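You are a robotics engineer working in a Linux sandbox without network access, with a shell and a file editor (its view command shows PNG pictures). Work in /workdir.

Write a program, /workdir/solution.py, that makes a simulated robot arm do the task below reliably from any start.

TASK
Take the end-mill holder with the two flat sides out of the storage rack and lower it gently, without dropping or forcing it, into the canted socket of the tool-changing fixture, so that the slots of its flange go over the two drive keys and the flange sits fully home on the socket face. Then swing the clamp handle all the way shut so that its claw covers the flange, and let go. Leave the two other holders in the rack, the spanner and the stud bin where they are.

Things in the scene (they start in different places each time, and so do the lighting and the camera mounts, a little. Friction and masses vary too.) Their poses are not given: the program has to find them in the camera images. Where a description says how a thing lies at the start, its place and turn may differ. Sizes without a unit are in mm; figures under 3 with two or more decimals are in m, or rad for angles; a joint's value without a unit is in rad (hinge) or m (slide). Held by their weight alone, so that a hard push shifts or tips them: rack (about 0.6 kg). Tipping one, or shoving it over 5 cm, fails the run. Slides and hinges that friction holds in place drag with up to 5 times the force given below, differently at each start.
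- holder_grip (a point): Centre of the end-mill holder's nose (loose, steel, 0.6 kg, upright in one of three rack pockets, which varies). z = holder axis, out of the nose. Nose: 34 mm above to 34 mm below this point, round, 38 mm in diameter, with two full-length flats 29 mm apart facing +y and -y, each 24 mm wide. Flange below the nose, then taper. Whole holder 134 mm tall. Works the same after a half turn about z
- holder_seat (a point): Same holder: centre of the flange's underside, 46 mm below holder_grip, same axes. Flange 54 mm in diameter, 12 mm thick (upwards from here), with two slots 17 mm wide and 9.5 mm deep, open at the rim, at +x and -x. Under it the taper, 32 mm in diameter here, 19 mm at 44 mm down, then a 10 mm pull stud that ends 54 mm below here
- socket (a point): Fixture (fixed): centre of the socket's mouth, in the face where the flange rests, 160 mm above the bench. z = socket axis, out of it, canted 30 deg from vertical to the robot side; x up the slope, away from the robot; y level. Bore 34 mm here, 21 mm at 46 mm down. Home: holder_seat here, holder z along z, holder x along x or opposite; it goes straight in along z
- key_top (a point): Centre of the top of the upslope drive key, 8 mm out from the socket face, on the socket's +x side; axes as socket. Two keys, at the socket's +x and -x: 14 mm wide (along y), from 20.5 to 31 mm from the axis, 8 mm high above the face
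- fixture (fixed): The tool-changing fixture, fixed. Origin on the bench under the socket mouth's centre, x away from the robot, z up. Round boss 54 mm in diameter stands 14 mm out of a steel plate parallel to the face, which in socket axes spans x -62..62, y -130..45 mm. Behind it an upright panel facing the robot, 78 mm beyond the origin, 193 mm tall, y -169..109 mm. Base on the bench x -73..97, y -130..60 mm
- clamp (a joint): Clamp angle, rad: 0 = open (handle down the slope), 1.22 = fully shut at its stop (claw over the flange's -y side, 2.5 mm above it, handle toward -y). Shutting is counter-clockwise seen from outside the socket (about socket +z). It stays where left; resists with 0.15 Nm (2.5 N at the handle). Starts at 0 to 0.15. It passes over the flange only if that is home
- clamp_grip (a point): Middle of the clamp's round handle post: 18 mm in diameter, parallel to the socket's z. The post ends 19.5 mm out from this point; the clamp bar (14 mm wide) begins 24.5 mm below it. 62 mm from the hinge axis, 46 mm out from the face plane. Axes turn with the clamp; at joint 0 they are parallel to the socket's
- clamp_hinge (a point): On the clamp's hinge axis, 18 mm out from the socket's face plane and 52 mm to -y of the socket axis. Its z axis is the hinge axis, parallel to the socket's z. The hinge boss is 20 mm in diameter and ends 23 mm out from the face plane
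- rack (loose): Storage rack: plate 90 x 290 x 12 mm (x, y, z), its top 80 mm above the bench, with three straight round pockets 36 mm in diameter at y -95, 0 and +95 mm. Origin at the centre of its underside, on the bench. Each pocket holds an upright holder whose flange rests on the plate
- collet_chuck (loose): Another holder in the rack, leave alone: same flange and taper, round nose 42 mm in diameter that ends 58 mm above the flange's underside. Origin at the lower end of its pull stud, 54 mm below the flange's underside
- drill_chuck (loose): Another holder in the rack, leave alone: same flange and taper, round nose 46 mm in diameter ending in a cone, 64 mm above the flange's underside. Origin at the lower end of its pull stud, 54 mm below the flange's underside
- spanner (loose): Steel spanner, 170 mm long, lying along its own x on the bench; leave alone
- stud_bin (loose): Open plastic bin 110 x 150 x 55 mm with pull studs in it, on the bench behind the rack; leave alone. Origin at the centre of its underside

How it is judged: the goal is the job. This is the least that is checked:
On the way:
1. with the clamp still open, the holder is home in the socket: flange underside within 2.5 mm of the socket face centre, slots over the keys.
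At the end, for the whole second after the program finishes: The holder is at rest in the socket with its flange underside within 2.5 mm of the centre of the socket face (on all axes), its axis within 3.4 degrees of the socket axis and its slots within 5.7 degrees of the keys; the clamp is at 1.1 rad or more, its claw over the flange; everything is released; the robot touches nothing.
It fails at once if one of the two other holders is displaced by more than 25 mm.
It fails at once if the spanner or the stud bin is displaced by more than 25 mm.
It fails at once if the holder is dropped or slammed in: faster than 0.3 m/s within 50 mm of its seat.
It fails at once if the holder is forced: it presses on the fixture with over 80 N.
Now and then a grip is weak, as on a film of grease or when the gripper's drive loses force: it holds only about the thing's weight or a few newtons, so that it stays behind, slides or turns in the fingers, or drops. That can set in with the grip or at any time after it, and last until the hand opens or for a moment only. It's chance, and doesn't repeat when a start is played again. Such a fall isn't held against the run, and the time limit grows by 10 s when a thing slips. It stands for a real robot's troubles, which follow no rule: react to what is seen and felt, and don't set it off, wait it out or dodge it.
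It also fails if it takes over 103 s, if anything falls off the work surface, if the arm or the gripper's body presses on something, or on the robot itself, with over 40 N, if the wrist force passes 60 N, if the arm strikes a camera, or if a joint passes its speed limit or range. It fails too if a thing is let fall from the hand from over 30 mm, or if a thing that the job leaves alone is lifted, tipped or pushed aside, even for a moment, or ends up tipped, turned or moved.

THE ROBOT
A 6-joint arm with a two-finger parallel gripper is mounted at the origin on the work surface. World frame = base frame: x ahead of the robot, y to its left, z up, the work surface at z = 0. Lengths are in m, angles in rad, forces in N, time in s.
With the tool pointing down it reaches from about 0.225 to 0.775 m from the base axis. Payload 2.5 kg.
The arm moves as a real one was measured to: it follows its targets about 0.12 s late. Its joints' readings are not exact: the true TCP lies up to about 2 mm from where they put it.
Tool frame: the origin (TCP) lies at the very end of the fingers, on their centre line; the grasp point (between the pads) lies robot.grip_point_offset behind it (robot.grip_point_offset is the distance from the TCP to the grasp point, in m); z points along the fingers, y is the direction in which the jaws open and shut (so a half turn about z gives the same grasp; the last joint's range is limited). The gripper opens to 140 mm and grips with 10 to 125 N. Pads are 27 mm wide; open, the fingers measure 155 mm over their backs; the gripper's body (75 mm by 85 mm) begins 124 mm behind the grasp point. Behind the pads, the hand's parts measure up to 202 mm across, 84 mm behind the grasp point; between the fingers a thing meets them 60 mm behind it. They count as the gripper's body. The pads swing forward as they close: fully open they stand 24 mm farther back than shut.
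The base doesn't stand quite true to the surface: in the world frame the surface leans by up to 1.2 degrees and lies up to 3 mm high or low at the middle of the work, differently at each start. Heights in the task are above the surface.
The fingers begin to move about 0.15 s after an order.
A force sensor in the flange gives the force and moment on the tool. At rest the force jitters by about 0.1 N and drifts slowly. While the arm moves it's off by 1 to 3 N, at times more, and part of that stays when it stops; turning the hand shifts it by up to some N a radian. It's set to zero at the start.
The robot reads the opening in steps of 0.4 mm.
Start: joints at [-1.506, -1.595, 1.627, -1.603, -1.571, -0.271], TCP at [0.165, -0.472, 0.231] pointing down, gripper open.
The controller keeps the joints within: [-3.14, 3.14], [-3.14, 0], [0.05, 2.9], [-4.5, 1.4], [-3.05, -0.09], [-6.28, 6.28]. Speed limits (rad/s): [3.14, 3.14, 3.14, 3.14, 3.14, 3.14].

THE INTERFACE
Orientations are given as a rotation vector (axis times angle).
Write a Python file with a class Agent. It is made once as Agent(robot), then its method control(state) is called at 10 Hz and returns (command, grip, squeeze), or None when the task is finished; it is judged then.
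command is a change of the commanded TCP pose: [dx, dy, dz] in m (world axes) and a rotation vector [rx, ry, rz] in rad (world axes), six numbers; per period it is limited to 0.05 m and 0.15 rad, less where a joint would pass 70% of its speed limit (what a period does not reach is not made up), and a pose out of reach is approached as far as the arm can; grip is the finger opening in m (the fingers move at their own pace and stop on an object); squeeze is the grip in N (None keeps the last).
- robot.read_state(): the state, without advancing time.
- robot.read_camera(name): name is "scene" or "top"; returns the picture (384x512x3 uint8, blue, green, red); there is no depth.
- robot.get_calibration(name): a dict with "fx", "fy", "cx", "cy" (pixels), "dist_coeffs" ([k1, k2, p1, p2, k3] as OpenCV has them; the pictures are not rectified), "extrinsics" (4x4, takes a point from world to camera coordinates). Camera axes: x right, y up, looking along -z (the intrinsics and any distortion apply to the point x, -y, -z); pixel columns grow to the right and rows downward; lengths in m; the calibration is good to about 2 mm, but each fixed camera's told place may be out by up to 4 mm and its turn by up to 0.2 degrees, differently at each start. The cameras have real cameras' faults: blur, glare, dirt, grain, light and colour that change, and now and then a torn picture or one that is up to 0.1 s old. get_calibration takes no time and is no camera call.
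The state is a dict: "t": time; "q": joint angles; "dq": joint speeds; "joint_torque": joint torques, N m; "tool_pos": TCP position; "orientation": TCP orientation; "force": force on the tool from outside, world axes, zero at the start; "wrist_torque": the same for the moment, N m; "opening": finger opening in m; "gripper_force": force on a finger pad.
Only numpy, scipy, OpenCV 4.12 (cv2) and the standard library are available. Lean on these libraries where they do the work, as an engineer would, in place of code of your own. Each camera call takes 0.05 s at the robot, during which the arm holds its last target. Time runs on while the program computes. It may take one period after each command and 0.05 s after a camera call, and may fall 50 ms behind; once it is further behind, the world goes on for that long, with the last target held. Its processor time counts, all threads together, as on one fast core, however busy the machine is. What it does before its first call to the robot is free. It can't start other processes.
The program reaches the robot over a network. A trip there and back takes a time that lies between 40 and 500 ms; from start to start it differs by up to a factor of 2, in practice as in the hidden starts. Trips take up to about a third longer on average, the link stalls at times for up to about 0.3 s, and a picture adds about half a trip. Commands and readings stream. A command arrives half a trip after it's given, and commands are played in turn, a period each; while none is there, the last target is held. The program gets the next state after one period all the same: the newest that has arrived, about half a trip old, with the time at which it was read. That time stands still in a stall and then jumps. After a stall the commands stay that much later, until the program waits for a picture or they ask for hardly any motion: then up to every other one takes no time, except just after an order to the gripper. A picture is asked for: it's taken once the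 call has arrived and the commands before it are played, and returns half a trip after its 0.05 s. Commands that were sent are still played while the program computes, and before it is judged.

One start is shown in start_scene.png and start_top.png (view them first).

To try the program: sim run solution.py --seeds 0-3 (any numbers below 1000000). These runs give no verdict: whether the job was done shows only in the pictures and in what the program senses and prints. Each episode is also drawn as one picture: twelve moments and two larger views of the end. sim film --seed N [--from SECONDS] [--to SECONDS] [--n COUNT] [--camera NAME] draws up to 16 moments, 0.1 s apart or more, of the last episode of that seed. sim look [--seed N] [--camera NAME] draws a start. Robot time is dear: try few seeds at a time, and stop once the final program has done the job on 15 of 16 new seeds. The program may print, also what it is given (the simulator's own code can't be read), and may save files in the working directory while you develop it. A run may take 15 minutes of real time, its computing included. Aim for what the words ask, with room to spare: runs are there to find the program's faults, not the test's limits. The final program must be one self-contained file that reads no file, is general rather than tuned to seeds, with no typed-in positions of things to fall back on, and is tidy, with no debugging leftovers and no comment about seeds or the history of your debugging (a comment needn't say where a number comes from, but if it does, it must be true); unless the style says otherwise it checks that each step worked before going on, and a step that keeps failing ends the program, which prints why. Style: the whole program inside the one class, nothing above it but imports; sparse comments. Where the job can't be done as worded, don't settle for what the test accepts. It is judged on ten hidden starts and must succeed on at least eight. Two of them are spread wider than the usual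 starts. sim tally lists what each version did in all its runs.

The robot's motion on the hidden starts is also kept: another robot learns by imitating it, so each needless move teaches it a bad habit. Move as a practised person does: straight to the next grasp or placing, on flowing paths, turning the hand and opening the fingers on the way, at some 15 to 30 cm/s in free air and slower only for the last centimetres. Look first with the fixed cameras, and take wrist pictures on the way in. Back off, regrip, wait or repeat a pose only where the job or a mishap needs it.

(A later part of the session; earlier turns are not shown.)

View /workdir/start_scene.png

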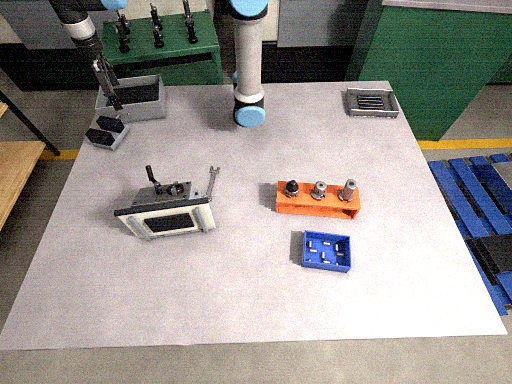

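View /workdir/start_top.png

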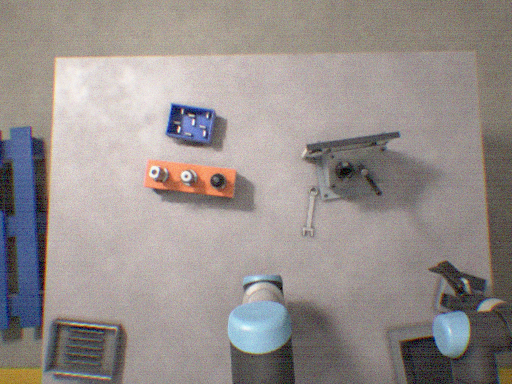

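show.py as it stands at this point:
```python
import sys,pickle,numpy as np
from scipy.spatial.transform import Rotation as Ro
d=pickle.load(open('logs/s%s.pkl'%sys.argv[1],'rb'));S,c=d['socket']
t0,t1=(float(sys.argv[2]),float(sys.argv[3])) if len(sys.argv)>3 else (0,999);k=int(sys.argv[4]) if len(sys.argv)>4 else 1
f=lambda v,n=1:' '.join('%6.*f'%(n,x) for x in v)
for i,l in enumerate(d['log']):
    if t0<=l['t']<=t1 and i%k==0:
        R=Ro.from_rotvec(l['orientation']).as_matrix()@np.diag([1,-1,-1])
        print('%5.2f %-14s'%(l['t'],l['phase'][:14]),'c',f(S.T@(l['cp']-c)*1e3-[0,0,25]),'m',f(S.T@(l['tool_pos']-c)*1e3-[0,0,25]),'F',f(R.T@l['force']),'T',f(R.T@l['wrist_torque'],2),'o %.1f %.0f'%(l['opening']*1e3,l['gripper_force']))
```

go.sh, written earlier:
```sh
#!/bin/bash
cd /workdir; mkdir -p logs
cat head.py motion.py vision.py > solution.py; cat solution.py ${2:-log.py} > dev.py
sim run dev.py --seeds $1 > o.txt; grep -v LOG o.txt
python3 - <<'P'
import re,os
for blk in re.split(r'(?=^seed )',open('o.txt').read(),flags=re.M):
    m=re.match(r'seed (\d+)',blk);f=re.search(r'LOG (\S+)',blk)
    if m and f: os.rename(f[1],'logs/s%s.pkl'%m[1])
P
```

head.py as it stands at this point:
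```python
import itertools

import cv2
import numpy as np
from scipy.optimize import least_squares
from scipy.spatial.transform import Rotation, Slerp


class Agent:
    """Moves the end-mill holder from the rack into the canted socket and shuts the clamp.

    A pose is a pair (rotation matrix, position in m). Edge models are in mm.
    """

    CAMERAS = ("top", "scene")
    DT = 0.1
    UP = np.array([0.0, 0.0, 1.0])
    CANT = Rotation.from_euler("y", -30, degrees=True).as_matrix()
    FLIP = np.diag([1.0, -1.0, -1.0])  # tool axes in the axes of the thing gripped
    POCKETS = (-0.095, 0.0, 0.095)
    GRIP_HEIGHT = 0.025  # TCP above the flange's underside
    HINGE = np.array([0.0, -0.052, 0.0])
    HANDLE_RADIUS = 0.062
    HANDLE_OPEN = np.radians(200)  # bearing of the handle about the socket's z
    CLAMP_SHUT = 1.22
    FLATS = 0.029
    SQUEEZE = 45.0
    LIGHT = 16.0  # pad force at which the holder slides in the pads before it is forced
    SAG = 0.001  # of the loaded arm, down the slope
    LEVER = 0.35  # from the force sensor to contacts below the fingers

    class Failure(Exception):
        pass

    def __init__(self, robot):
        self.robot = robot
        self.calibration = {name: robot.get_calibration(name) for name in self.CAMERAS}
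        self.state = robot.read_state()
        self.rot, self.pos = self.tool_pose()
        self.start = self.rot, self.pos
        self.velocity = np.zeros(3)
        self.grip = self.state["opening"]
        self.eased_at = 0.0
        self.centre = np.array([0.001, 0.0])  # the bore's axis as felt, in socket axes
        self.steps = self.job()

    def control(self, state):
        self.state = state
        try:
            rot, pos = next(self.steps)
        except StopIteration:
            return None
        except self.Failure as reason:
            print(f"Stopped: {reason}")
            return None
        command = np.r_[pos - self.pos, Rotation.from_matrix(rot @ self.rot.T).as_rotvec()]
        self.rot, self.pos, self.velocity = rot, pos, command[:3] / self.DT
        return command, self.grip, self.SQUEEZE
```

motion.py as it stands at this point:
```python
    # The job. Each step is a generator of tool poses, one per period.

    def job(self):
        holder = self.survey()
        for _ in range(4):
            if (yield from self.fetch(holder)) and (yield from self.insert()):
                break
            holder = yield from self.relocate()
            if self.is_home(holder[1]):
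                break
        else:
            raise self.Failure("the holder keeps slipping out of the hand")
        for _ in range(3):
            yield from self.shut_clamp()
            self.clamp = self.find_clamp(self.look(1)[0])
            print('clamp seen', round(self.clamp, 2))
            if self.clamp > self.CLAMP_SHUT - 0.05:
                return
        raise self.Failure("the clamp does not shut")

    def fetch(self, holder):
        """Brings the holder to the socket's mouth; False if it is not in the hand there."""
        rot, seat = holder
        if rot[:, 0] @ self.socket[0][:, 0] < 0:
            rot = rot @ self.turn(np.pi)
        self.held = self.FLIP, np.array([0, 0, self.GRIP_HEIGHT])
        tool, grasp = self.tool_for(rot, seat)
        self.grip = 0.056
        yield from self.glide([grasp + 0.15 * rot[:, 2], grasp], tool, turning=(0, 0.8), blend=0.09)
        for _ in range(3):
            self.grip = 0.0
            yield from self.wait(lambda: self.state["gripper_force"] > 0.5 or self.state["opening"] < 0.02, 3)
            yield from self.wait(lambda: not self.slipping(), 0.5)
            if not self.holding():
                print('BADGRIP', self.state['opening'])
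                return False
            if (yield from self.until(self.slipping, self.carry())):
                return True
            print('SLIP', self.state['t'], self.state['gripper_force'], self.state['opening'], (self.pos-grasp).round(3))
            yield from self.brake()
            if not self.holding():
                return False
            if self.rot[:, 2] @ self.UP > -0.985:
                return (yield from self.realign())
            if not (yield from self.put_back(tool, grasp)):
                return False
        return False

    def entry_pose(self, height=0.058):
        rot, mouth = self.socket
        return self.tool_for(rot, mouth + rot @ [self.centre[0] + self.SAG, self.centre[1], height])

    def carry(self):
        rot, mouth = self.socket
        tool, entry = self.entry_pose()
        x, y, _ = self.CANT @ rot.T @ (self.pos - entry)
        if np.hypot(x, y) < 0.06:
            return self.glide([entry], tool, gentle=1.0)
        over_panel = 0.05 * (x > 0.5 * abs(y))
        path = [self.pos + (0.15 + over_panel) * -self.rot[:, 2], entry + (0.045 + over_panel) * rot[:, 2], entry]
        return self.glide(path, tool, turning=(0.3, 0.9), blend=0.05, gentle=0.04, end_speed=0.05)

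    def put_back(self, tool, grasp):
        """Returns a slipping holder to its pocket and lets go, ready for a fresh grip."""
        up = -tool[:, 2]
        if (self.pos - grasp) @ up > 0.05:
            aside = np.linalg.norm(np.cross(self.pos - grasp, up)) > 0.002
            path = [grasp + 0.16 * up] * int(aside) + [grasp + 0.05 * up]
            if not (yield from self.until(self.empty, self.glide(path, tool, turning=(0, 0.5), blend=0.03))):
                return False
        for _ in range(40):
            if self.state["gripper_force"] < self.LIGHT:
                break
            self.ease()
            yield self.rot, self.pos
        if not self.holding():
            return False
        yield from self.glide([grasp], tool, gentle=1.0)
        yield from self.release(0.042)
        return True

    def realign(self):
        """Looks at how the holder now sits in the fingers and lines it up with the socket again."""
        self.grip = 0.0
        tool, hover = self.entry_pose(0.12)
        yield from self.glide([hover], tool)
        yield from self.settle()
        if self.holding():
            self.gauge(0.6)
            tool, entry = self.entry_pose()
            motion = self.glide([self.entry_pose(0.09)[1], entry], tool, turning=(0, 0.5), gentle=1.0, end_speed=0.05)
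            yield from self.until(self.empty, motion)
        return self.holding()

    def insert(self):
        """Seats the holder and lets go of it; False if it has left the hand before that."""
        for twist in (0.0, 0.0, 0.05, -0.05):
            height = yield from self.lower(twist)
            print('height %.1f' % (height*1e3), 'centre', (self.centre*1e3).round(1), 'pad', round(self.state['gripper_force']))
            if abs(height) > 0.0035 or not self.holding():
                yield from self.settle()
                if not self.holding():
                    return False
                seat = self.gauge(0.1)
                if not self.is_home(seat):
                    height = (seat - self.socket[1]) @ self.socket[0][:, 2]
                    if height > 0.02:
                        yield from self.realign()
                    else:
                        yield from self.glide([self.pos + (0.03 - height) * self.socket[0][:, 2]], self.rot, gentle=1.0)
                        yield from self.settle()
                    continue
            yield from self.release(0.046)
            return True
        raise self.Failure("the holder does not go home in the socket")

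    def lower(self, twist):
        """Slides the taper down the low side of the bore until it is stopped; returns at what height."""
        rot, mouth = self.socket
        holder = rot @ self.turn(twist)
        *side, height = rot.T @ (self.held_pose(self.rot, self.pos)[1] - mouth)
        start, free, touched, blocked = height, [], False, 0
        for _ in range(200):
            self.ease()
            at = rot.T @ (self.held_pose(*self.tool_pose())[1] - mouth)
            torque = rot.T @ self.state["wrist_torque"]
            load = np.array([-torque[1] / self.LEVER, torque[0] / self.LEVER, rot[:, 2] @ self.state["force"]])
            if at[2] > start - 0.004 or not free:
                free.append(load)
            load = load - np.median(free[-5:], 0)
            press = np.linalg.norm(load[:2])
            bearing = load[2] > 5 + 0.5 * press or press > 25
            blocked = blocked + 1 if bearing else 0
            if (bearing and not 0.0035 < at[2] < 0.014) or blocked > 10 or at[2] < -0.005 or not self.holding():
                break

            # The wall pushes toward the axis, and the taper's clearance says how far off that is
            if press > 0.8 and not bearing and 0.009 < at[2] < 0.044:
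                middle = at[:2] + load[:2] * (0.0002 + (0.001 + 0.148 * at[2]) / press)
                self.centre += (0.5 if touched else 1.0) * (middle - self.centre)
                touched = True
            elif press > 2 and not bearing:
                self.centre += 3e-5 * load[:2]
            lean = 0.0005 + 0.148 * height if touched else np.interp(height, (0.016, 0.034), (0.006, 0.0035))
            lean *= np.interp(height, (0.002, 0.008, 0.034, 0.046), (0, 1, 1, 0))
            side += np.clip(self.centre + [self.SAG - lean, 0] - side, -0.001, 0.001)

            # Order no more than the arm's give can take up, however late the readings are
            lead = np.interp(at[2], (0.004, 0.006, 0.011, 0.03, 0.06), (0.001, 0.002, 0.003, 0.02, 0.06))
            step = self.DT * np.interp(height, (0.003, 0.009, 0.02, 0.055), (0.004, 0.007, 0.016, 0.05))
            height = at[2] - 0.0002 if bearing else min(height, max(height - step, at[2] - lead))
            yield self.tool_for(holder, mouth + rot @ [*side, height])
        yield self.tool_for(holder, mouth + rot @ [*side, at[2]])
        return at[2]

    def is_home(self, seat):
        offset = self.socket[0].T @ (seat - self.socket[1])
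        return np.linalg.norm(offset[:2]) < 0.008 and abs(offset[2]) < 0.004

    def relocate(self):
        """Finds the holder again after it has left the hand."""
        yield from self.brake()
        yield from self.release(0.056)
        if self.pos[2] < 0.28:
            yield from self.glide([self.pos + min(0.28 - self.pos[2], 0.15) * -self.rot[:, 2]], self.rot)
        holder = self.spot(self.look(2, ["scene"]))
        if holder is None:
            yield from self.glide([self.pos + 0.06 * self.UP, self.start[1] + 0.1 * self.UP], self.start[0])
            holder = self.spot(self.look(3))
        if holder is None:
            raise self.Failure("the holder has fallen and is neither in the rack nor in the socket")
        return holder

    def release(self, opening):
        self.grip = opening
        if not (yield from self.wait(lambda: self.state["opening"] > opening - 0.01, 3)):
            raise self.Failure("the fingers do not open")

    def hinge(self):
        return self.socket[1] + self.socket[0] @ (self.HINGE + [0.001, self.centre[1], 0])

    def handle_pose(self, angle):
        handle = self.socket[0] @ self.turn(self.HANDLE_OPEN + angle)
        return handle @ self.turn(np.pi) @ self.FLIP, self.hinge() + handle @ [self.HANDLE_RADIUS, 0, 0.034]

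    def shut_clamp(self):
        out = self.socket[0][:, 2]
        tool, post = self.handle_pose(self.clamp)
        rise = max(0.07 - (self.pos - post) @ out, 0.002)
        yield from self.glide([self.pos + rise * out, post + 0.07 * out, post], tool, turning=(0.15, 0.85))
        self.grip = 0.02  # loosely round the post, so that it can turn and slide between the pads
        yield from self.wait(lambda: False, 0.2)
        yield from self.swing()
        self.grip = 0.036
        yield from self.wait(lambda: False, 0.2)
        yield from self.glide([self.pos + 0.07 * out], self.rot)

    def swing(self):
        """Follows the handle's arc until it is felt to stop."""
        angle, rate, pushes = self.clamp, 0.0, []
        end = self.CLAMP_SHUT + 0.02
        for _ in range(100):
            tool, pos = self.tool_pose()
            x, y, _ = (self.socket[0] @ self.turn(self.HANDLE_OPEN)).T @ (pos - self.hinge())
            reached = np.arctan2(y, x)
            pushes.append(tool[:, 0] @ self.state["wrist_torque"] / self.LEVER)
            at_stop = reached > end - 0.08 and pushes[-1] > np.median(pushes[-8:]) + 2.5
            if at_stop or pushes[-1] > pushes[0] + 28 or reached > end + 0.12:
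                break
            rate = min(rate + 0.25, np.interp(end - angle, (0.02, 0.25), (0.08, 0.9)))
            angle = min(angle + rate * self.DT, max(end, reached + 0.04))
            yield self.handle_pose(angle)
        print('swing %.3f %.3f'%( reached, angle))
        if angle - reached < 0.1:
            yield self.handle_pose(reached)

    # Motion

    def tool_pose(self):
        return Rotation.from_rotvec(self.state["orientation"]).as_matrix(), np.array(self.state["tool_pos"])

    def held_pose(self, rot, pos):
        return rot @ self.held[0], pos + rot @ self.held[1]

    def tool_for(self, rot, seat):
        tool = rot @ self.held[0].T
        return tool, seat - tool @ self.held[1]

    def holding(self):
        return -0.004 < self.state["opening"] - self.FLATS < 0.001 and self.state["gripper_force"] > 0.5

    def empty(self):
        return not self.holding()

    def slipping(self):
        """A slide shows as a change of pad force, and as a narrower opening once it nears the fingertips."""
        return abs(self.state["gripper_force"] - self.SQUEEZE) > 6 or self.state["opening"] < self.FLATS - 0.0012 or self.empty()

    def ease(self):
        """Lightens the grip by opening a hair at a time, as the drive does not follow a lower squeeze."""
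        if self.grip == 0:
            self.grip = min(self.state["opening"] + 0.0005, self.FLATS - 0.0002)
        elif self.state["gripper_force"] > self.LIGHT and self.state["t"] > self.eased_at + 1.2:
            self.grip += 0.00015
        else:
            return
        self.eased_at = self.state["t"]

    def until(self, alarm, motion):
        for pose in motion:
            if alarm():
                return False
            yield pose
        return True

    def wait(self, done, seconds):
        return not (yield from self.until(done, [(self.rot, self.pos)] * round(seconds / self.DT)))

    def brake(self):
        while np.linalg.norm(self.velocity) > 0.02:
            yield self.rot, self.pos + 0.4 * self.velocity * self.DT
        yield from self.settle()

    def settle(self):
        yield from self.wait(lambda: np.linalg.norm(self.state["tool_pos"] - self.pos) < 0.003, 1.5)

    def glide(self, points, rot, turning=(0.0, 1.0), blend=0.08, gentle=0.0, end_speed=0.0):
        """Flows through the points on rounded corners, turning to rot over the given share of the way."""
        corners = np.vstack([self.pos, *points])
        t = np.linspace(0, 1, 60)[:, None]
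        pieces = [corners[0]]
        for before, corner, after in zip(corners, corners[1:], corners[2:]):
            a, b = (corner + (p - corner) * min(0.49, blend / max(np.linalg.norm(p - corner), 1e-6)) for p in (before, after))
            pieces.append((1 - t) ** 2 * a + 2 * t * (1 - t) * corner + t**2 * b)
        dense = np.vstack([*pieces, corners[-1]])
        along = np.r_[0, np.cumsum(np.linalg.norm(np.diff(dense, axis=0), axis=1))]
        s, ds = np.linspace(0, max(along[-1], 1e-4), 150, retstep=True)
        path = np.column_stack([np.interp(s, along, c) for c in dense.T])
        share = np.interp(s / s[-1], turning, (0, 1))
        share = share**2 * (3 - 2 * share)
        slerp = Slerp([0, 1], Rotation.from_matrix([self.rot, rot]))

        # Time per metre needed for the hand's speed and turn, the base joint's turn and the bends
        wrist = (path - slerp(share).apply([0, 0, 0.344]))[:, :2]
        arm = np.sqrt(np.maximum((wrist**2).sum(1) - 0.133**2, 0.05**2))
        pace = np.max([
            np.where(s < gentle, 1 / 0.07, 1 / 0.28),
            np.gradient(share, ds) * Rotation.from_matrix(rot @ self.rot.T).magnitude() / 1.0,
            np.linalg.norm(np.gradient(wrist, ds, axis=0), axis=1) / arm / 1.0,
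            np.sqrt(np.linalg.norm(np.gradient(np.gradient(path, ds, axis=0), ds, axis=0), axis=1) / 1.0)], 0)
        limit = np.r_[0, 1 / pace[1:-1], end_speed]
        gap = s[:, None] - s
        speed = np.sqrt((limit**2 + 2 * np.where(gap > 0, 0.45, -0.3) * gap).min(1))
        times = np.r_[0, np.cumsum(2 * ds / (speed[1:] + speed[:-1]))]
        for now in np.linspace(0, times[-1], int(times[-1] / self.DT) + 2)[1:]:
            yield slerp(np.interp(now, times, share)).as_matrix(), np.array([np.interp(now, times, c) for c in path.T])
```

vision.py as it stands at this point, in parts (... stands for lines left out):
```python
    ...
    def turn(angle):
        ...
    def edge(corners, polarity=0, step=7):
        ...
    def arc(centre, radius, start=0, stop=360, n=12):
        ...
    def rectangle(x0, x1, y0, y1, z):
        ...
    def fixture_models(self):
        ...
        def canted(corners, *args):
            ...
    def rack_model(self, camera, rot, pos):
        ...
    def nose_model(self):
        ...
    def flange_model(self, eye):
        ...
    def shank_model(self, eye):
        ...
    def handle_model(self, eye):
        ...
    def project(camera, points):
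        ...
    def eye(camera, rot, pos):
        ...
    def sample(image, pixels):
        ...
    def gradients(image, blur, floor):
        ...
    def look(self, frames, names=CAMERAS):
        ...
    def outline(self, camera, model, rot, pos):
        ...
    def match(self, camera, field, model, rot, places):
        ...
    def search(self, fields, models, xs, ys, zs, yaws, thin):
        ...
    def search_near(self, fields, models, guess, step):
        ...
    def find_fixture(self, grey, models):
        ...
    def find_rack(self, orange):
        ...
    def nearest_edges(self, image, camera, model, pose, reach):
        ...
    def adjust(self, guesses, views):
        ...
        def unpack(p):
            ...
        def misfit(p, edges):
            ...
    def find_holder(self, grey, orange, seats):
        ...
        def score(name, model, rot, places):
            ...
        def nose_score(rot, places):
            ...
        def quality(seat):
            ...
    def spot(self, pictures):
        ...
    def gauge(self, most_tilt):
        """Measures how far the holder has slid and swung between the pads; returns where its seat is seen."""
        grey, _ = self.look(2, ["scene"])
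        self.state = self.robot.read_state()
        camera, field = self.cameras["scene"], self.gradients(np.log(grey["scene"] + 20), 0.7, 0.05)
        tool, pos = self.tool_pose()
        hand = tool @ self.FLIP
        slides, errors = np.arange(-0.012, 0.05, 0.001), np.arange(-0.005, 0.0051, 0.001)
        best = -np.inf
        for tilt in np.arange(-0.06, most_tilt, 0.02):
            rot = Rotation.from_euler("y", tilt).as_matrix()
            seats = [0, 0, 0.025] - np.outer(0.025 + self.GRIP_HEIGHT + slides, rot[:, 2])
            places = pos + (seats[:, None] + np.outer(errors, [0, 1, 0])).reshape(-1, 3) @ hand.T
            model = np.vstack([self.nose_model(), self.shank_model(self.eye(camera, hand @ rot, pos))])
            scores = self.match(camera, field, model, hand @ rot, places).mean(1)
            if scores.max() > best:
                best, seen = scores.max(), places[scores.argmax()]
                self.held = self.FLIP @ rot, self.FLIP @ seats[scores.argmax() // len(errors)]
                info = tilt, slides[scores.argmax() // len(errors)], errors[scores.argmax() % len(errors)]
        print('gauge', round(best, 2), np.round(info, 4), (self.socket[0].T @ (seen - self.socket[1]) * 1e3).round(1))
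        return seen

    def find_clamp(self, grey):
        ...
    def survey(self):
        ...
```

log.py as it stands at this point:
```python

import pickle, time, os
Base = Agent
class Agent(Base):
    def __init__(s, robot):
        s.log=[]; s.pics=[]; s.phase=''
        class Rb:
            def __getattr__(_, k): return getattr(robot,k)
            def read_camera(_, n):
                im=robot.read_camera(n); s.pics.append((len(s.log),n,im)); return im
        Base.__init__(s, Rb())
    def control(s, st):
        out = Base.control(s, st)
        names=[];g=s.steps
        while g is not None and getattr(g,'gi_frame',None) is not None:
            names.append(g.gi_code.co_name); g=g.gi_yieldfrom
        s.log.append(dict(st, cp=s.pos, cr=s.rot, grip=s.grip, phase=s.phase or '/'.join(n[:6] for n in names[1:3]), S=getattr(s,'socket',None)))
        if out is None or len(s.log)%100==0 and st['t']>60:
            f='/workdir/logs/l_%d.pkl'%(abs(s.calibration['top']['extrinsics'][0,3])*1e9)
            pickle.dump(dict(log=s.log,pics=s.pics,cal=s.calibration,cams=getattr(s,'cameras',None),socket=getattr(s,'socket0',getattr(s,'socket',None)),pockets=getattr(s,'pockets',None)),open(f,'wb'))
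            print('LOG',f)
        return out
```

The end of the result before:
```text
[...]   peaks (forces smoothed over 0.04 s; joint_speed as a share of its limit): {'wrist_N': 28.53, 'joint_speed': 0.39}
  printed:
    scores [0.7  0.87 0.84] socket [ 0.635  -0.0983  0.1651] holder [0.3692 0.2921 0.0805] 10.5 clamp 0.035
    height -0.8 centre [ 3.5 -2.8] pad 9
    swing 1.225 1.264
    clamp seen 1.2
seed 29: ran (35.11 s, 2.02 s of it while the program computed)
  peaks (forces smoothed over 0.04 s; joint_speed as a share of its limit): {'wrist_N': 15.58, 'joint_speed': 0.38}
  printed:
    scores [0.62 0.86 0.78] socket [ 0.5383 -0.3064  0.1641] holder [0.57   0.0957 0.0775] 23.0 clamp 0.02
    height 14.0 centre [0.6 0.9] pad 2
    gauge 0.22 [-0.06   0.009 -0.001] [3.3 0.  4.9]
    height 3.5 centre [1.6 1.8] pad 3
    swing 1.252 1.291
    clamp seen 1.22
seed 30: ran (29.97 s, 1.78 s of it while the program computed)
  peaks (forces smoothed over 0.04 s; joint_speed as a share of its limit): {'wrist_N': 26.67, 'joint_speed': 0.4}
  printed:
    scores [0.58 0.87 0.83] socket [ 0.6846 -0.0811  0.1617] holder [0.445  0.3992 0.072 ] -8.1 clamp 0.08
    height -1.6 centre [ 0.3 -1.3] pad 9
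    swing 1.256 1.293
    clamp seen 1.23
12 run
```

```bash
cd /workdir; python3 show.py 19 12 15.3; python3 show.py 22 11.8 15.5; python3 show.py 28 12 19 2; ls logs
```

```text
12.09 fetch/until    c    2.0   -0.0   73.8 m  -19.9  120.4  107.9 F   -4.1    1.9   -4.6 T  -0.08   1.49   0.00 o 28.3 44
12.17 fetch/until    c    2.0   -0.0   64.5 m  -16.7  102.0  106.9 F   -3.7   -0.2   -5.4 T  -0.16   1.61  -0.00 o 28.3 44
12.34 fetch/until    c    2.0   -0.0   58.0 m  -10.6   65.9  105.3 F   -5.0    1.5   -5.7 T   0.15   1.83  -0.00 o 28.3 44
12.45 insert/lower   c    2.0   -0.0   53.0 m   -6.8   46.1  104.1 F   -3.6    0.3   -4.6 T  -0.07   1.84   0.01 o 28.3 44
12.55 insert/lower   c    2.0   -0.0   48.2 m   -3.5   27.5  101.3 F   -2.9    0.4   -4.6 T  -0.17   1.85  -0.00 o 28.3 44
12.66 insert/lower   c    2.0   -0.0   43.9 m   -0.6   11.5   94.9 F   -4.2   -0.6   -4.2 T  -0.23   1.80   0.00 o 28.3 44
12.76 insert/lower   c    1.4   -0.0   39.9 m    0.8    3.1   85.3 F   -4.5   -1.0   -3.7 T  -0.27   1.83   0.01 o 28.3 44
12.84 insert/lower   c    0.4   -0.0   36.4 m    1.1    0.8   76.0 F   -3.8   -0.1   -5.6 T  -0.11   1.86   0.01 o 28.3 44
12.95 insert/lower   c   -0.6   -0.0   33.2 m    1.1    0.2   65.7 F   -3.3    0.1   -5.6 T  -0.04   1.87   0.00 o 28.3 44
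13.05 insert/lower   c   -1.6   -0.0   30.3 m    1.1    0.1   58.7 F   -3.8    0.6   -4.9 T  -0.02   1.86  -0.00 o 28.3 44
13.09 insert/lower   c   -2.0    0.0   27.7 m    1.2    0.1   56.3 F   -3.7    0.7   -4.6 T  -0.02   1.87   0.01 o 28.3 44
13.19 insert/lower   c   -2.4   -0.0   25.4 m    1.2    0.1   51.2 F   -2.8   -0.2   -4.9 T  -0.02   1.76   0.01 o 28.7 8
13.33 insert/lower   c   -2.4   -0.0   44.8 m    1.4    0.1   44.8 F   -3.0    1.3   10.0 T   0.23   1.32   0.01 o 28.7 9
13.45 insert/settle  c   -2.4   -0.0   44.8 m    2.8   -0.1   41.8 F    1.1    2.3   16.7 T   0.96   0.48  -0.05 o 28.7 9
13.53 insert/settle  c   -2.4   -0.0   44.8 m    2.3   -0.1   39.0 F    0.8    2.7   17.4 T   1.03   0.40  -0.05 o 28.7 10
13.62 insert/settle  c   -2.4   -0.0   44.8 m    1.6   -0.1   36.3 F    0.5    2.9   18.1 T   1.11   0.34  -0.05 o 28.7 10
13.76 insert/settle  c   -2.4   -0.0   44.8 m    0.5   -0.1   32.2 F    1.0    3.4   20.2 T   1.25   0.29  -0.06 o 28.7 11
13.85 insert/settle  c   -2.4   -0.0   44.8 m    0.1   -0.1   29.9 F    1.1    4.8   32.4 T   1.86   0.77  -0.09 o 29.1 18
13.95 insert/settle  c   -2.4   -0.0   44.8 m   -0.8   -0.2   31.0 F   -0.8    0.7   -7.8 T  -0.18   0.71   0.01 o 28.7 10
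14.05 insert/settle  c   -2.4   -0.0   44.8 m   -2.8    0.0   39.7 F   -3.6    0.1   -3.9 T  -0.05   1.80   0.01 o 28.7 9
14.14 insert/realig  c   -2.2   -0.0   46.8 m   -2.8    0.0   43.4 F   -3.9    0.1   -4.9 T  -0.03   1.81   0.01 o 28.7 9
11.82 fetch/until    c    2.0   -0.0   73.8 m    9.5  117.3   91.2 F    0.2   -0.3   -6.4 T   0.14   1.66  -0.06 o 28.3 44
11.95 fetch/until    c    2.0   -0.0   64.4 m    7.3   86.6   94.1 F   -1.6   -1.1   -5.6 T   0.04   1.90  -0.06 o 28.3 44
12.03 fetch/until    c    2.0   -0.0   58.0 m    6.0   68.8   95.7 F   -2.3   -0.3   -6.4 T  -0.08   2.04  -0.06 o 28.3 44
12.14 insert/lower   c    2.0   -0.0   53.0 m    4.4   43.9   97.6 F   -1.4   -0.3   -6.5 T  -0.12   2.10  -0.05 o 28.3 44
12.24 insert/lower   c    2.0    0.0   48.2 m    3.2   25.7   97.2 F   -2.3   -1.1   -6.1 T  -0.14   2.13  -0.05 o 28.3 44
12.35 insert/lower   c    2.0   -0.0   43.9 m    2.2   10.4   92.6 F   -2.9   -2.0   -5.2 T  -0.25   2.12  -0.06 o 28.3 44
12.44 insert/lower   c    1.4   -0.0   39.9 m    1.6    3.1   84.8 F   -1.9   -1.9   -4.9 T  -0.31   2.11  -0.07 o 28.3 44
12.52 insert/lower   c    0.4   -0.0   36.4 m    1.3    0.9   76.9 F   -1.9   -1.2   -6.0 T  -0.15   2.11  -0.07 o 28.3 44
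12.59 insert/lower   c   -0.6    0.0   33.2 m    1.1    0.3   69.4 F   -1.8   -0.9   -6.5 T  -0.08   2.11  -0.06 o 28.3 44
12.73 insert/lower   c   -1.6   -0.0   30.3 m    1.1    0.2   58.7 F   -1.7   -0.3   -6.3 T  -0.04   2.11  -0.06 o 28.3 44
12.82 insert/lower   c   -2.0    0.0   27.7 m    1.1    0.2   54.1 F   -2.0   -0.4   -6.1 T  -0.03   2.10  -0.05 o 28.3 44
12.93 insert/lower   c   -2.4   -0.0   25.4 m    1.2    0.2   48.9 F   -2.4   -0.3   -6.0 T  -0.02   2.10  -0.04 o 29.1 26
13.03 insert/lower   c   -2.7   -0.0   23.2 m    1.0    0.2   44.0 F   -2.5   -1.0   -5.9 T  -0.04   2.09  -0.06 o 29.1 25
13.15 insert/lower   c   -3.0   -0.0   21.3 m    0.4    0.2   39.4 F   -2.1   -0.6   -6.3 T  -0.04   2.09  -0.06 o 29.1 25
13.23 insert/lower   c   -3.3   -0.0   19.6 m   -0.4    0.2   36.4 F   -2.2   -0.8   -5.6 T  -0.02   2.09  -0.06 o 29.1 25
13.32 insert/lower   c   -3.5    0.0   18.0 m   -1.2    0.2   33.5 F   -1.5   -0.0   -5.9 T  -0.03   2.10  -0.05 o 29.1 25
13.44 insert/lower   c   -3.7   -0.0   16.6 m   -2.3    0.2   30.0 F   -2.1   -0.5   -5.8 T  -0.04   2.12  -0.06 o 29.1 25
13.54 insert/lower   c   -2.7    1.0   15.3 m   -2.7    0.2   27.4 F   -0.9   -0.6   -5.5 T  -0.02   1.67  -0.06 o 29.1 25
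13.63 insert/lower   c   -1.7    0.8   14.1 m   -2.8    0.2   25.4 F    0.5   -0.6   -4.7 T  -0.01   1.07  -0.06 o 29.1 25
13.73 insert/lower   c   -0.7    0.6   12.9 m   -2.8    0.2   23.4 F    1.9   -0.1   -4.6 T  -0.00   0.48  -0.05 o 29.1 24
13.84 insert/lower   c    0.3    0.5   11.9 m   -2.9    0.2   21.4 F    3.1    0.3   -4.0 T   0.03  -0.07  -0.04 o 29.1 23
13.93 insert/lower   c    0.6    0.2   11.0 m   -3.3    0.1   19.9 F    0.9   -0.4   -4.8 T  -0.12   1.10  -0.05 o 29.1 8
14.03 insert/lower   c   -0.0    0.4   10.1 m   -3.8    0.2   18.1 F    0.2   -0.4   -5.1 T  -0.02   1.15  -0.05 o 29.1 4
14.12 insert/lower   c   -0.5    0.4    9.3 m   -3.9    0.3   16.6 F   -0.0   -0.7   -3.2 T  -0.06   1.28  -0.05 o 29.1 2
14.22 insert/lower   c   -0.1   -0.3    8.6 m   -2.9    0.7   15.5 F    2.1   -2.1   -2.9 T  -0.65   0.71  -0.08 o 29.1 4
14.32 insert/lower   c   -0.1   -0.3   14.7 m   -1.8    0.5   14.7 F    2.2   -2.0    3.7 T  -0.40   0.73  -0.05 o 29.1 2
14.36 insert/releas  c   -0.1   -0.3   14.7 m   -1.3    0.4   14.3 F    1.7   -2.0    3.1 T  -0.37   0.66  -0.06 o 29.1 2
12.17 fetch/until    c    2.0    0.0   73.8 m  -30.4   99.4  115.8 F   -2.7    2.1   -4.7 T  -0.04   1.77   0.01 o 28.3 45
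12.30 fetch/until    c    2.0    0.0   58.0 m  -19.9   66.6  111.4 F   -3.5    1.0   -3.3 T  -0.10   1.88   0.01 o 28.3 45
12.48 insert/lower   c    2.0   -0.0   48.2 m   -7.8   28.8  104.4 F   -2.8   -0.8   -3.4 T  -0.16   1.90  -0.00 o 28.3 45
12.75 insert/lower   c    1.4   -0.0   39.9 m    0.7    1.4   79.8 F   -3.0    0.1   -4.4 T  -0.16   1.91   0.00 o 28.3 45
12.91 insert/lower   c   -0.6   -0.0   33.2 m    1.1    0.2   64.5 F   -4.3    1.8   -4.3 T  -0.05   1.92   0.01 o 28.3 45
13.15 insert/lower   c   -2.0    0.0   27.7 m    1.1    0.2   50.3 F   -3.3    1.5   -4.2 T  -0.02   1.93  -0.01 o 28.3 45
13.35 insert/lower   c   -2.7   -0.0   23.2 m    0.8    0.2   41.6 F   -3.4    1.3   -3.9 T  -0.03   1.88   0.01 o 28.7 8
13.56 insert/lower   c   -0.7   -2.0   19.6 m   -0.3   -0.2   34.6 F   -0.4   -1.3   -2.2 T  -0.81   0.62   0.02 o 28.7 8
13.75 insert/lower   c    1.3   -3.5   16.6 m   -1.8   -0.2   29.1 F   -0.2   -0.9   -2.3 T  -0.86   0.56   0.02 o 28.7 8
13.95 insert/lower   c    1.1   -3.2   14.1 m   -2.6   -0.2   24.4 F   -0.3   -0.9   -2.3 T  -0.86   0.52   0.02 o 28.7 8
14.16 insert/lower   c    1.0   -3.1   11.9 m   -1.8   -1.4   20.0 F   -2.7    1.7   -4.4 T  -0.13   1.77   0.02 o 28.7 8
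14.32 insert/lower   c    1.3   -3.1   10.1 m   -0.4   -2.8   17.2 F   -3.0    1.3   -4.6 T  -0.02   1.89   0.01 o 28.7 8
14.55 insert/lower   c    1.5   -3.1    8.6 m    0.5   -3.1   14.2 F   -3.0    1.0   -3.8 T  -0.03   1.67   0.00 o 28.7 8
14.75 insert/lower   c    2.6   -2.9    8.1 m    0.4   -2.9   12.1 F   -2.5    1.1   -3.1 T  -0.03   1.22  -0.00 o 28.7 8
14.97 insert/lower   c    2.8   -2.9    7.4 m    0.7   -2.9   10.1 F   -2.2    1.1   -3.2 T  -0.03   1.23   0.00 o 28.7 8
15.13 insert/lower   c    3.2   -2.8    6.5 m    1.0   -2.9    8.8 F   -1.6    0.9   -3.5 T  -0.03   1.26   0.01 o 28.7 8
15.37 insert/lower   c    3.6   -2.8    5.4 m    1.6   -2.8    7.6 F   -3.3    1.4   -3.8 T  -0.03   1.88   0.01 o 28.7 8
15.56 insert/lower   c    3.9   -2.8    4.8 m    1.9   -2.7    7.1 F   -3.2    1.5   -3.5 T  -0.03   1.95   0.01 o 28.7 8
15.72 insert/lower   c    4.1   -2.8    4.3 m    2.2   -2.6    6.4 F   -3.9    0.9   -3.7 T  -0.02   1.93  -0.00 o 28.7 8
15.93 insert/lower   c    4.2   -2.8    3.6 m    2.6   -2.6    5.2 F   -3.9    1.0   -4.6 T  -0.01   1.94  -0.01 o 28.7 8
16.16 insert/lower   c    4.3   -2.8    3.2 m    3.0   -2.6    4.4 F   -4.0    1.1   -4.0 T  -0.02   1.94   0.01 o 28.7 8
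16.35 insert/lower   c    4.4   -2.8    2.8 m    3.1   -2.6    3.8 F   -3.5    0.8   -4.4 T  -0.01   1.94   0.00 o 28.7 8
16.55 insert/lower   c    4.5   -2.8    2.2 m    3.3   -2.6    3.2 F   -3.5    1.1   -4.4 T  -0.01   1.95   0.01 o 28.7 8
16.75 insert/lower   c    4.5   -2.8    1.7 m    3.4   -2.6    2.7 F   -3.6    0.6   -4.4 T  -0.00   1.95  -0.00 o 28.7 8
16.93 insert/lower   c    4.5   -2.8    1.4 m    3.5   -2.7    2.4 F   -3.6    1.0   -4.3 T  -0.00   1.95  -0.00 o 28.7 8
17.11 insert/lower   c    4.5   -2.8    0.9 m    3.5   -2.6    1.9 F   -3.6    0.9   -4.5 T  -0.01   1.95   0.00 o 28.7 8
17.31 insert/lower   c    4.5   -2.8    0.4 m    3.6   -2.6    1.4 F   -3.5    1.0   -4.4 T  -0.01   1.95  -0.00 o 28.7 8
17.56 insert/lower   c    4.5   -2.8   -0.1 m    3.7   -2.6    0.9 F   -4.0    1.0   -4.4 T  -0.00   1.94  -0.00 o 28.7 8
17.73 insert/lower   c    4.5   -2.8   -0.6 m    3.6   -2.6    0.4 F   -3.7    0.6   -4.2 T  -0.00   1.94  -0.00 o 28.7 8
17.94 insert/lower   c    4.5   -2.8   -1.1 m    3.7   -2.6   -0.1 F   -3.5    0.7   -3.8 T  -0.02   1.94   0.00 o 28.7 8
18.11 insert/lower   c    4.5   -2.8   -1.5 m    3.7   -2.6   -0.5 F   -3.5    1.2   -3.9 T  -0.02   1.94   0.00 o 28.7 8
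18.36 insert/lower   c    4.5   -2.8   -0.8 m    3.8   -2.7   -0.8 F   -5.1    1.6    2.6 T   0.22   2.47   0.03 o 28.7 9
18.52 insert/releas  c    4.5   -2.8   -0.8 m    4.0   -2.9   -0.9 F   -7.2    2.0    8.8 T   0.41   3.13   0.05 o 28.7 9
18.68 insert/releas  c    4.5   -2.8   -0.8 m    4.2   -3.0   -1.0 F   -8.5    2.4   13.6 T   0.63   3.50   0.04 o 28.7 9
18.90 insert/releas  c    4.5   -2.8   -0.8 m    4.4   -3.1   -1.1 F   -7.0    1.7   10.4 T   0.37   2.89   0.03 o 28.7 9
case0
case1
case2
s0.pkl
s1.pkl
s10.pkl
s11.pkl
s12.pkl
s13.pkl
s14.pkl
s15.pkl
s16.pkl
s17.pkl
s18.pkl
s19.pkl
s2.pkl
s21.pkl
s22.pkl
s23.pkl
s25.pkl
s28.pkl
s29.pkl
s3.pkl
s30.pkl
s4.pkl
s5.pkl
s6.pkl
s7.pkl
s8.pkl
s9.pkl
```

```bash
cd /workdir; python3 - <<'E'
import pickle,glob,numpy as np,itertools
for s in range(2,31):
    try:d=pickle.load(open('logs/s%d.pkl'%s,'rb'))
    except: continue
    L=[l for l in d['log'] if l['phase'] in('carry/until','fetch/until')]
    print(s,[(k,len(list(g))) for k,g in itertools.groupby([(round(l['opening']*1e3,1),round(l['gripper_force'])) for l in L])][:9])
E
```

```text
2 [((28.3, 45), 5), ((28.3, 44), 35)]
3 [((28.3, 45), 5), ((28.3, 44), 33)]
4 [((28.7, 45), 5), ((28.7, 44), 29)]
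5 [((28.3, 44), 2), ((28.3, 47), 1), ((28.3, 38), 1)]
6 [((28.7, 45), 5), ((28.7, 44), 3), ((28.0, 56), 21), ((28.0, 57), 5)]
7 [((28.3, 46), 1), ((28.3, 45), 4), ((28.3, 44), 12), ((27.6, 44), 1)]
8 [((28.3, 46), 5), ((28.3, 45), 33)]
9 [((28.3, 46), 4), ((28.3, 45), 28)]
10 [((28.3, 44), 32)]
11 [((28.3, 44), 35)]
12 [((28.3, 45), 5), ((28.3, 44), 38)]
13 [((28.3, 45), 5), ((28.3, 44), 31)]
14 [((28.3, 44), 29)]
15 [((27.6, 45), 5), ((27.6, 44), 16)]
16 [((27.6, 45), 6), ((27.6, 44), 24)]
17 [((27.6, 46), 2), ((27.6, 45), 3), ((27.6, 44), 14), ((27.6, 45), 2)]
18 [((28.0, 45), 5), ((28.0, 44), 14)]
19 [((28.3, 45), 6), ((28.3, 44), 26)]
21 [((28.3, 46), 1), ((28.3, 45), 30)]
22 [((28.3, 45), 6), ((28.3, 44), 25)]
23 [((28.3, 45), 5), ((28.3, 44), 37)]
25 [((28.3, 45), 6), ((28.3, 44), 24)]
28 [((28.3, 46), 6), ((28.3, 45), 27)]
29 [((28.7, 44), 33)]
30 [((28.3, 45), 6), ((28.3, 44), 29)]
```

```bash
cd /workdir; python3 - <<'E'
s=open('head.py').read()
s=s.replace('''    LIGHT = 16.0  # pad force at which the holder slides in the pads before it is forced
''','').replace('''        self.eased_at = 0.0
''','')
open('head.py','w').write(s)
s=open('motion.py').read()
a=s.index('        for _ in range(3):\n            self.grip = 0.0');b=s.index('    def lower')
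s=s[:a]+'''        for _ in range(3):
            if not (yield from self.take_hold()):
                return False
            if (yield from self.until(self.slipping, self.carry(holder, self.ENTRY))):
                return True
            print('SLIP', self.state['t'], self.state['gripper_force'], self.state['opening'], (self.pos-grasp).round(3))
            yield from self.brake()
            if self.empty():
                return False
            weak = self.state["gripper_force"] < 0.8 * self.SQUEEZE
            if not (weak and self.rot[:, 2] @ self.UP < -0.985):
                return (yield from self.realign(self.carry(holder, self.HOVER)))
            if not (yield from self.put_back(tool, grasp)):
                return False
        return False

    def take_hold(self):
        self.grip = 0.0
        yield from self.wait(lambda: self.state["gripper_force"] > 0.5 or self.state["opening"] < 0.02, 3)
        yield from self.wait(lambda: not self.empty() and abs(self.state["gripper_force"] - self.SQUEEZE) < 2.5, 0.5)
        self.feel = self.state["opening"], self.SQUEEZE
        return not self.empty()

    def entry_pose(self, height):
        rot, mouth = self.socket
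        return self.tool_for(rot, mouth + rot @ [self.centre[0] + self.SAG, self.centre[1], height])

    def carry(self, source, height):
        """Up out of the source pocket, over its neighbours and down the socket's axis to the given height."""
        rot, _ = self.socket
        tool, entry = self.entry_pose(height)
        x, y, _ = self.CANT @ rot.T @ (self.pos - entry)
        if np.linalg.norm(self.pos - entry) < 0.1:
            return self.glide([entry], tool, gentle=1.0)
        past_panel, slid = x > 0.5 * abs(y), height > self.ENTRY
        path = [entry + (0.045 * (not slid) + 0.05 * past_panel + 0.002) * rot[:, 2], entry]
        up = source[0][:, 2]
        lifted = (self.pos - source[1]) @ up - self.GRIP_HEIGHT
        rise = 0.15 + 0.045 * slid + 0.05 * past_panel - lifted
        if rise > 0.005:
            path.insert(0, self.pos + rise * up)
        return self.glide(path, tool, (0.3, 0.9), blend=0.05, gentle=0.04 - lifted, end_speed=0.05 * (not slid))

    def put_back(self, tool, grasp):
        """Returns a weakly gripped holder to its pocket and lets go, ready for a fresh grip."""
        up = -tool[:, 2]
        aside = np.linalg.norm(np.cross(self.pos - grasp, up)) > 0.002
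        path = [grasp + 0.18 * up, grasp] if aside else [grasp]
        if not (yield from self.until(self.empty, self.glide(path, tool, (0, 0.3), blend=0.03, gentle=1.0))):
            return False
        yield from self.release(0.042)
        return True

    def realign(self, approach):
        """Hovers over the socket, looks at how the holder now sits in the fingers and lines it up again."""
        if not (yield from self.until(self.empty, approach)):
            return False
        yield from self.settle()
        self.gauge(0.6)
        tool, entry = self.entry_pose(self.ENTRY)
        path = [self.entry_pose(self.ENTRY + 0.03)[1], entry]
        return (yield from self.until(self.empty, self.glide(path, tool, (0, 0.5), gentle=1.0, end_speed=0.05)))

    def insert(self):
        """Seats the holder and lets go of it; False if it leaves the hand before that."""
        out = self.socket[0][:, 2]
        twists = [0.0, 0.0, 0.05, -0.05]  # tried in turn while the flange lands on the keys
        for _ in range(5):
            if (yield from self.lower(twists[0])):
                break
            yield from self.settle()
            if self.empty():
                return False
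            seat = self.gauge(0.1)
            if self.is_home(seat):
                break
            height = (seat - self.socket[1]) @ out
            if height > 0.014:
                if not (yield from self.realign(self.glide([self.pos + (self.HOVER - height) * out], self.rot))):
                    return False
            else:
                twists.append(twists.pop(0))
                yield from self.glide([self.pos + (0.03 - height) * out], self.rot, gentle=1.0)
                yield from self.settle()
        else:
            raise self.Failure("the holder does not go home in the socket")
        yield from self.release(0.046)
        return True

'''+s[b:]
a=s.index('    def lower');b=s.index('    def is_home')
s=s[:a]+'''    def lower(self, twist):
        """Slides the taper down the low side of the bore; True if the flange comes to bear at the face's height."""
        rot, mouth = self.socket
        holder = rot @ self.turn(twist)
        *side, height = rot.T @ (self.held_pose(self.rot, self.pos)[1] - mouth)
        start, free, touched, blocked = height, [], False, 0
        for _ in range(200):
            at = rot.T @ (self.held_pose(*self.tool_pose())[1] - mouth)
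            torque = rot.T @ self.state["wrist_torque"]
            load = np.array([-torque[1] / self.LEVER, torque[0] / self.LEVER, rot[:, 2] @ self.state["force"]])
            if at[2] > start - 0.004 or not free:
                free.append(load)
            load = load - np.median(free[-5:], 0)
            press = np.linalg.norm(load[:2])
            bearing = load[2] > 5 + 0.5 * press or press > 25
            blocked = blocked + 1 if bearing else 0
            near_keys = 0.0035 < at[2] < 0.014
            if (bearing and not near_keys) or blocked > 10 or at[2] < -0.005:
                break
            if self.empty() or (at[2] > 0.014 and self.slipping(2)):
                break

            # The wall pushes toward the axis, and the taper's clearance says how far off that is
            if press > 0.8 and not bearing and 0.009 < at[2] < 0.044:
                middle = at[:2] + load[:2] * (0.0002 + (0.001 + 0.148 * at[2]) / press)
                self.centre += (0.5 if touched else 1.0) * (middle - self.centre)
                touched = True
            elif press > 2 and not bearing and at[2] < 0.044:
                self.centre += 3e-5 * load[:2]
            lean = 0.0005 + 0.148 * height if touched else np.interp(height, (0.016, 0.032), (0.0055, 0.003))
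            lean *= np.interp(height, (0.002, 0.008, 0.032, 0.042), (0, 1, 1, 0))
            side += np.clip(self.centre + [self.SAG - lean, 0] - side, -0.001, 0.001)

            # Order no more than the arm's give can take up, however late the readings are
            lead = np.interp(at[2], (0.004, 0.006, 0.012, 0.03, 0.06), (0.0012, 0.002, 0.0025, 0.018, 0.06))
            step = self.DT * np.interp(height, (0.003, 0.009, 0.02, 0.055), (0.004, 0.006, 0.016, 0.05))
            height = at[2] - 0.0002 if bearing else min(height, max(height - step, at[2] - lead))
            yield self.tool_for(holder, mouth + rot @ [*side, height])
        print('height %.1f' % (at[2]*1e3), 'centre', (self.centre*1e3).round(1), 'pad', round(self.state['gripper_force']), bearing)
        if not bearing:
            return False
        yield self.tool_for(holder, mouth + rot @ [*side, at[2]])
        return abs(at[2]) <= 0.0035

'''+s[b:]
a=s.index('    def holding');b=s.index('    def until')
s=s[:a]+'''    def empty(self):
        return not (-0.004 < self.state["opening"] - self.FLATS < 0.001 and self.state["gripper_force"] > 0.5)

    def slipping(self, slack=1):
        """A slide shows as a change of pad force, and as a narrower opening toward the fingertips."""
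        opening, force = self.feel
        return abs(self.state["gripper_force"] - force) > 3 * slack or self.state["opening"] < opening - 0.0003 * slack

'''+s[b:]
open('motion.py','w').write(s)
s=open('head.py').read()
s=s.replace("    HINGE =","    ENTRY, HOVER = 0.058, 0.12  # flange above the socket's face\n    HINGE =");open('head.py','w').write(s)
s=open('vision.py').read()
s=s.replace('''        self.state = self.robot.read_state()
''','''        self.state = self.robot.read_state()
        self.feel = self.state["opening"], self.state["gripper_force"]
''');open('vision.py','w').write(s)
s=open('log.py').read()
s=s.replace("if out is None or len(s.log)%100==0 and st['t']>60:","if out is None or np.linalg.norm(st['force'])>38:")
open('log.py','w').write(s)
E
./go.sh 19-27 | grep -v drawn
```

```text
seed 19: ran (26.92 s, 2.05 s of it while the program computed)
  peaks (forces smoothed over 0.04 s; joint_speed as a share of its limit): {'wrist_N': 31.78, 'joint_speed': 0.45}
  printed:
    scores [0.67 0.91 0.81] socket [ 0.6933 -0.0937  0.1613] holder [0.5113 0.2504 0.0838] -25.8 clamp 0.035
    height 3.3 centre [ 4.4 -1.5] pad 46 True
    swing 1.236 1.273
    clamp seen 1.2
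seed 20: ran (27.97 s, 2.07 s of it while the program computed)
  peaks (forces smoothed over 0.04 s; joint_speed as a share of its limit): {'wrist_N': 26.32, 'joint_speed': 0.43}
  printed:
    scores [0.74 0.87 1.03] socket [ 0.5945 -0.2769  0.1664] holder [0.5283 0.1708 0.0786] -9.0 clamp 0.155
    height -0.5 centre [0.8 2.4] pad 45 True
    swing 1.244 1.283
    clamp seen 1.25
seed 21: ran (25.27 s, 1.85 s of it while the program computed)
  peaks (forces smoothed over 0.04 s; joint_speed as a share of its limit): {'wrist_N': 23.71, 'joint_speed': 0.44}
  printed:
    scores [0.63 0.88 0.88] socket [ 0.6155 -0.1938  0.1622] holder [0.525  0.1681 0.0807] -29.4 clamp 0.05
    height 1.3 centre [ 1.  -0.4] pad 46 True
    swing 1.249 1.288
    clamp seen 1.22
seed 22: ran (28.37 s, 2.13 s of it while the program computed)
  peaks (forces smoothed over 0.04 s; joint_speed as a share of its limit): {'wrist_N': 33.33, 'joint_speed': 0.46}
  printed:
    scores [0.67 0.89 1.08] socket [ 0.4795 -0.2006  0.1609] holder [0.4949 0.1601 0.081 ] 13.6 clamp 0.035
    height 1.8 centre [2.5 0.8] pad 45 True
    swing 1.282 1.322
    clamp seen 1.22
seed 23: ran (28.82 s, 2.16 s of it while the program computed)
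  peaks (forces smoothed over 0.04 s; joint_speed as a share of its limit): {'wrist_N': 26.5, 'joint_speed': 0.43}
  printed:
    scores [0.66 0.85 0.88] socket [ 0.6016 -0.3045  0.1657] holder [0.4981 0.3883 0.08  ] -26.0 clamp 0.11
    height 2.1 centre [4.8 0.7] pad 45 True
    swing 1.283 1.322
    clamp seen 1.2
seed 24: ran (35.33 s, 1.98 s of it while the program computed)
  peaks (forces smoothed over 0.04 s; joint_speed as a share of its limit): {'wrist_N': 34.09, 'joint_speed': 0.46}
  printed:
    scores [0.7  0.9  0.93] socket [ 0.5129 -0.0879  0.1562] holder [0.4043 0.1237 0.0779] -18.4 clamp 0.035
    height -1.7 centre [ 0.2 -2.2] pad 47 True
    swing 1.304 1.344
    clamp seen 1.22
seed 25: ran (26.92 s, 2.13 s of it while the program computed)
  peaks (forces smoothed over 0.04 s; joint_speed as a share of its limit): {'wrist_N': 30.58, 'joint_speed': 0.41}
  printed:
    scores [0.57 0.86 0.85] socket [ 0.5804 -0.3237  0.1625] holder [0.5392 0.0468 0.0787] -25.0 clamp 0.08
    height -0.5 centre [4.8 0.4] pad 46 True
    swing 1.269 1.308
    clamp seen 1.2
seed 26: ran (37.56 s, 1.8 s of it while the program computed)
  peaks (forces smoothed over 0.04 s; joint_speed as a share of its limit): {'wrist_N': 28.97, 'joint_speed': 0.53}
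  printed:
    scores [0.63 0.85 0.97] socket [ 0.5245 -0.0802  0.1591] holder [0.3728 0.3247 0.0761] 7.7 clamp 0.125
    height -2.2 centre [ 3.  -1.2] pad 45 True
    swing 1.309 1.349
    clamp seen 1.28
seed 27: ran (28.37 s, 1.87 s of it while the program computed)
  peaks (forces smoothed over 0.04 s; joint_speed as a share of its limit): {'wrist_N': 25.25, 'joint_speed': 0.47}
  printed:
    scores [0.58 0.86 0.94] socket [ 0.5159 -0.1875  0.1571] holder [0.469  0.3515 0.0832] 8.3 clamp 0.065
    height -0.1 centre [3.4 0.5] pad 45 True
    swing 1.264 1.303
    clamp seen 1.19
9 run
```

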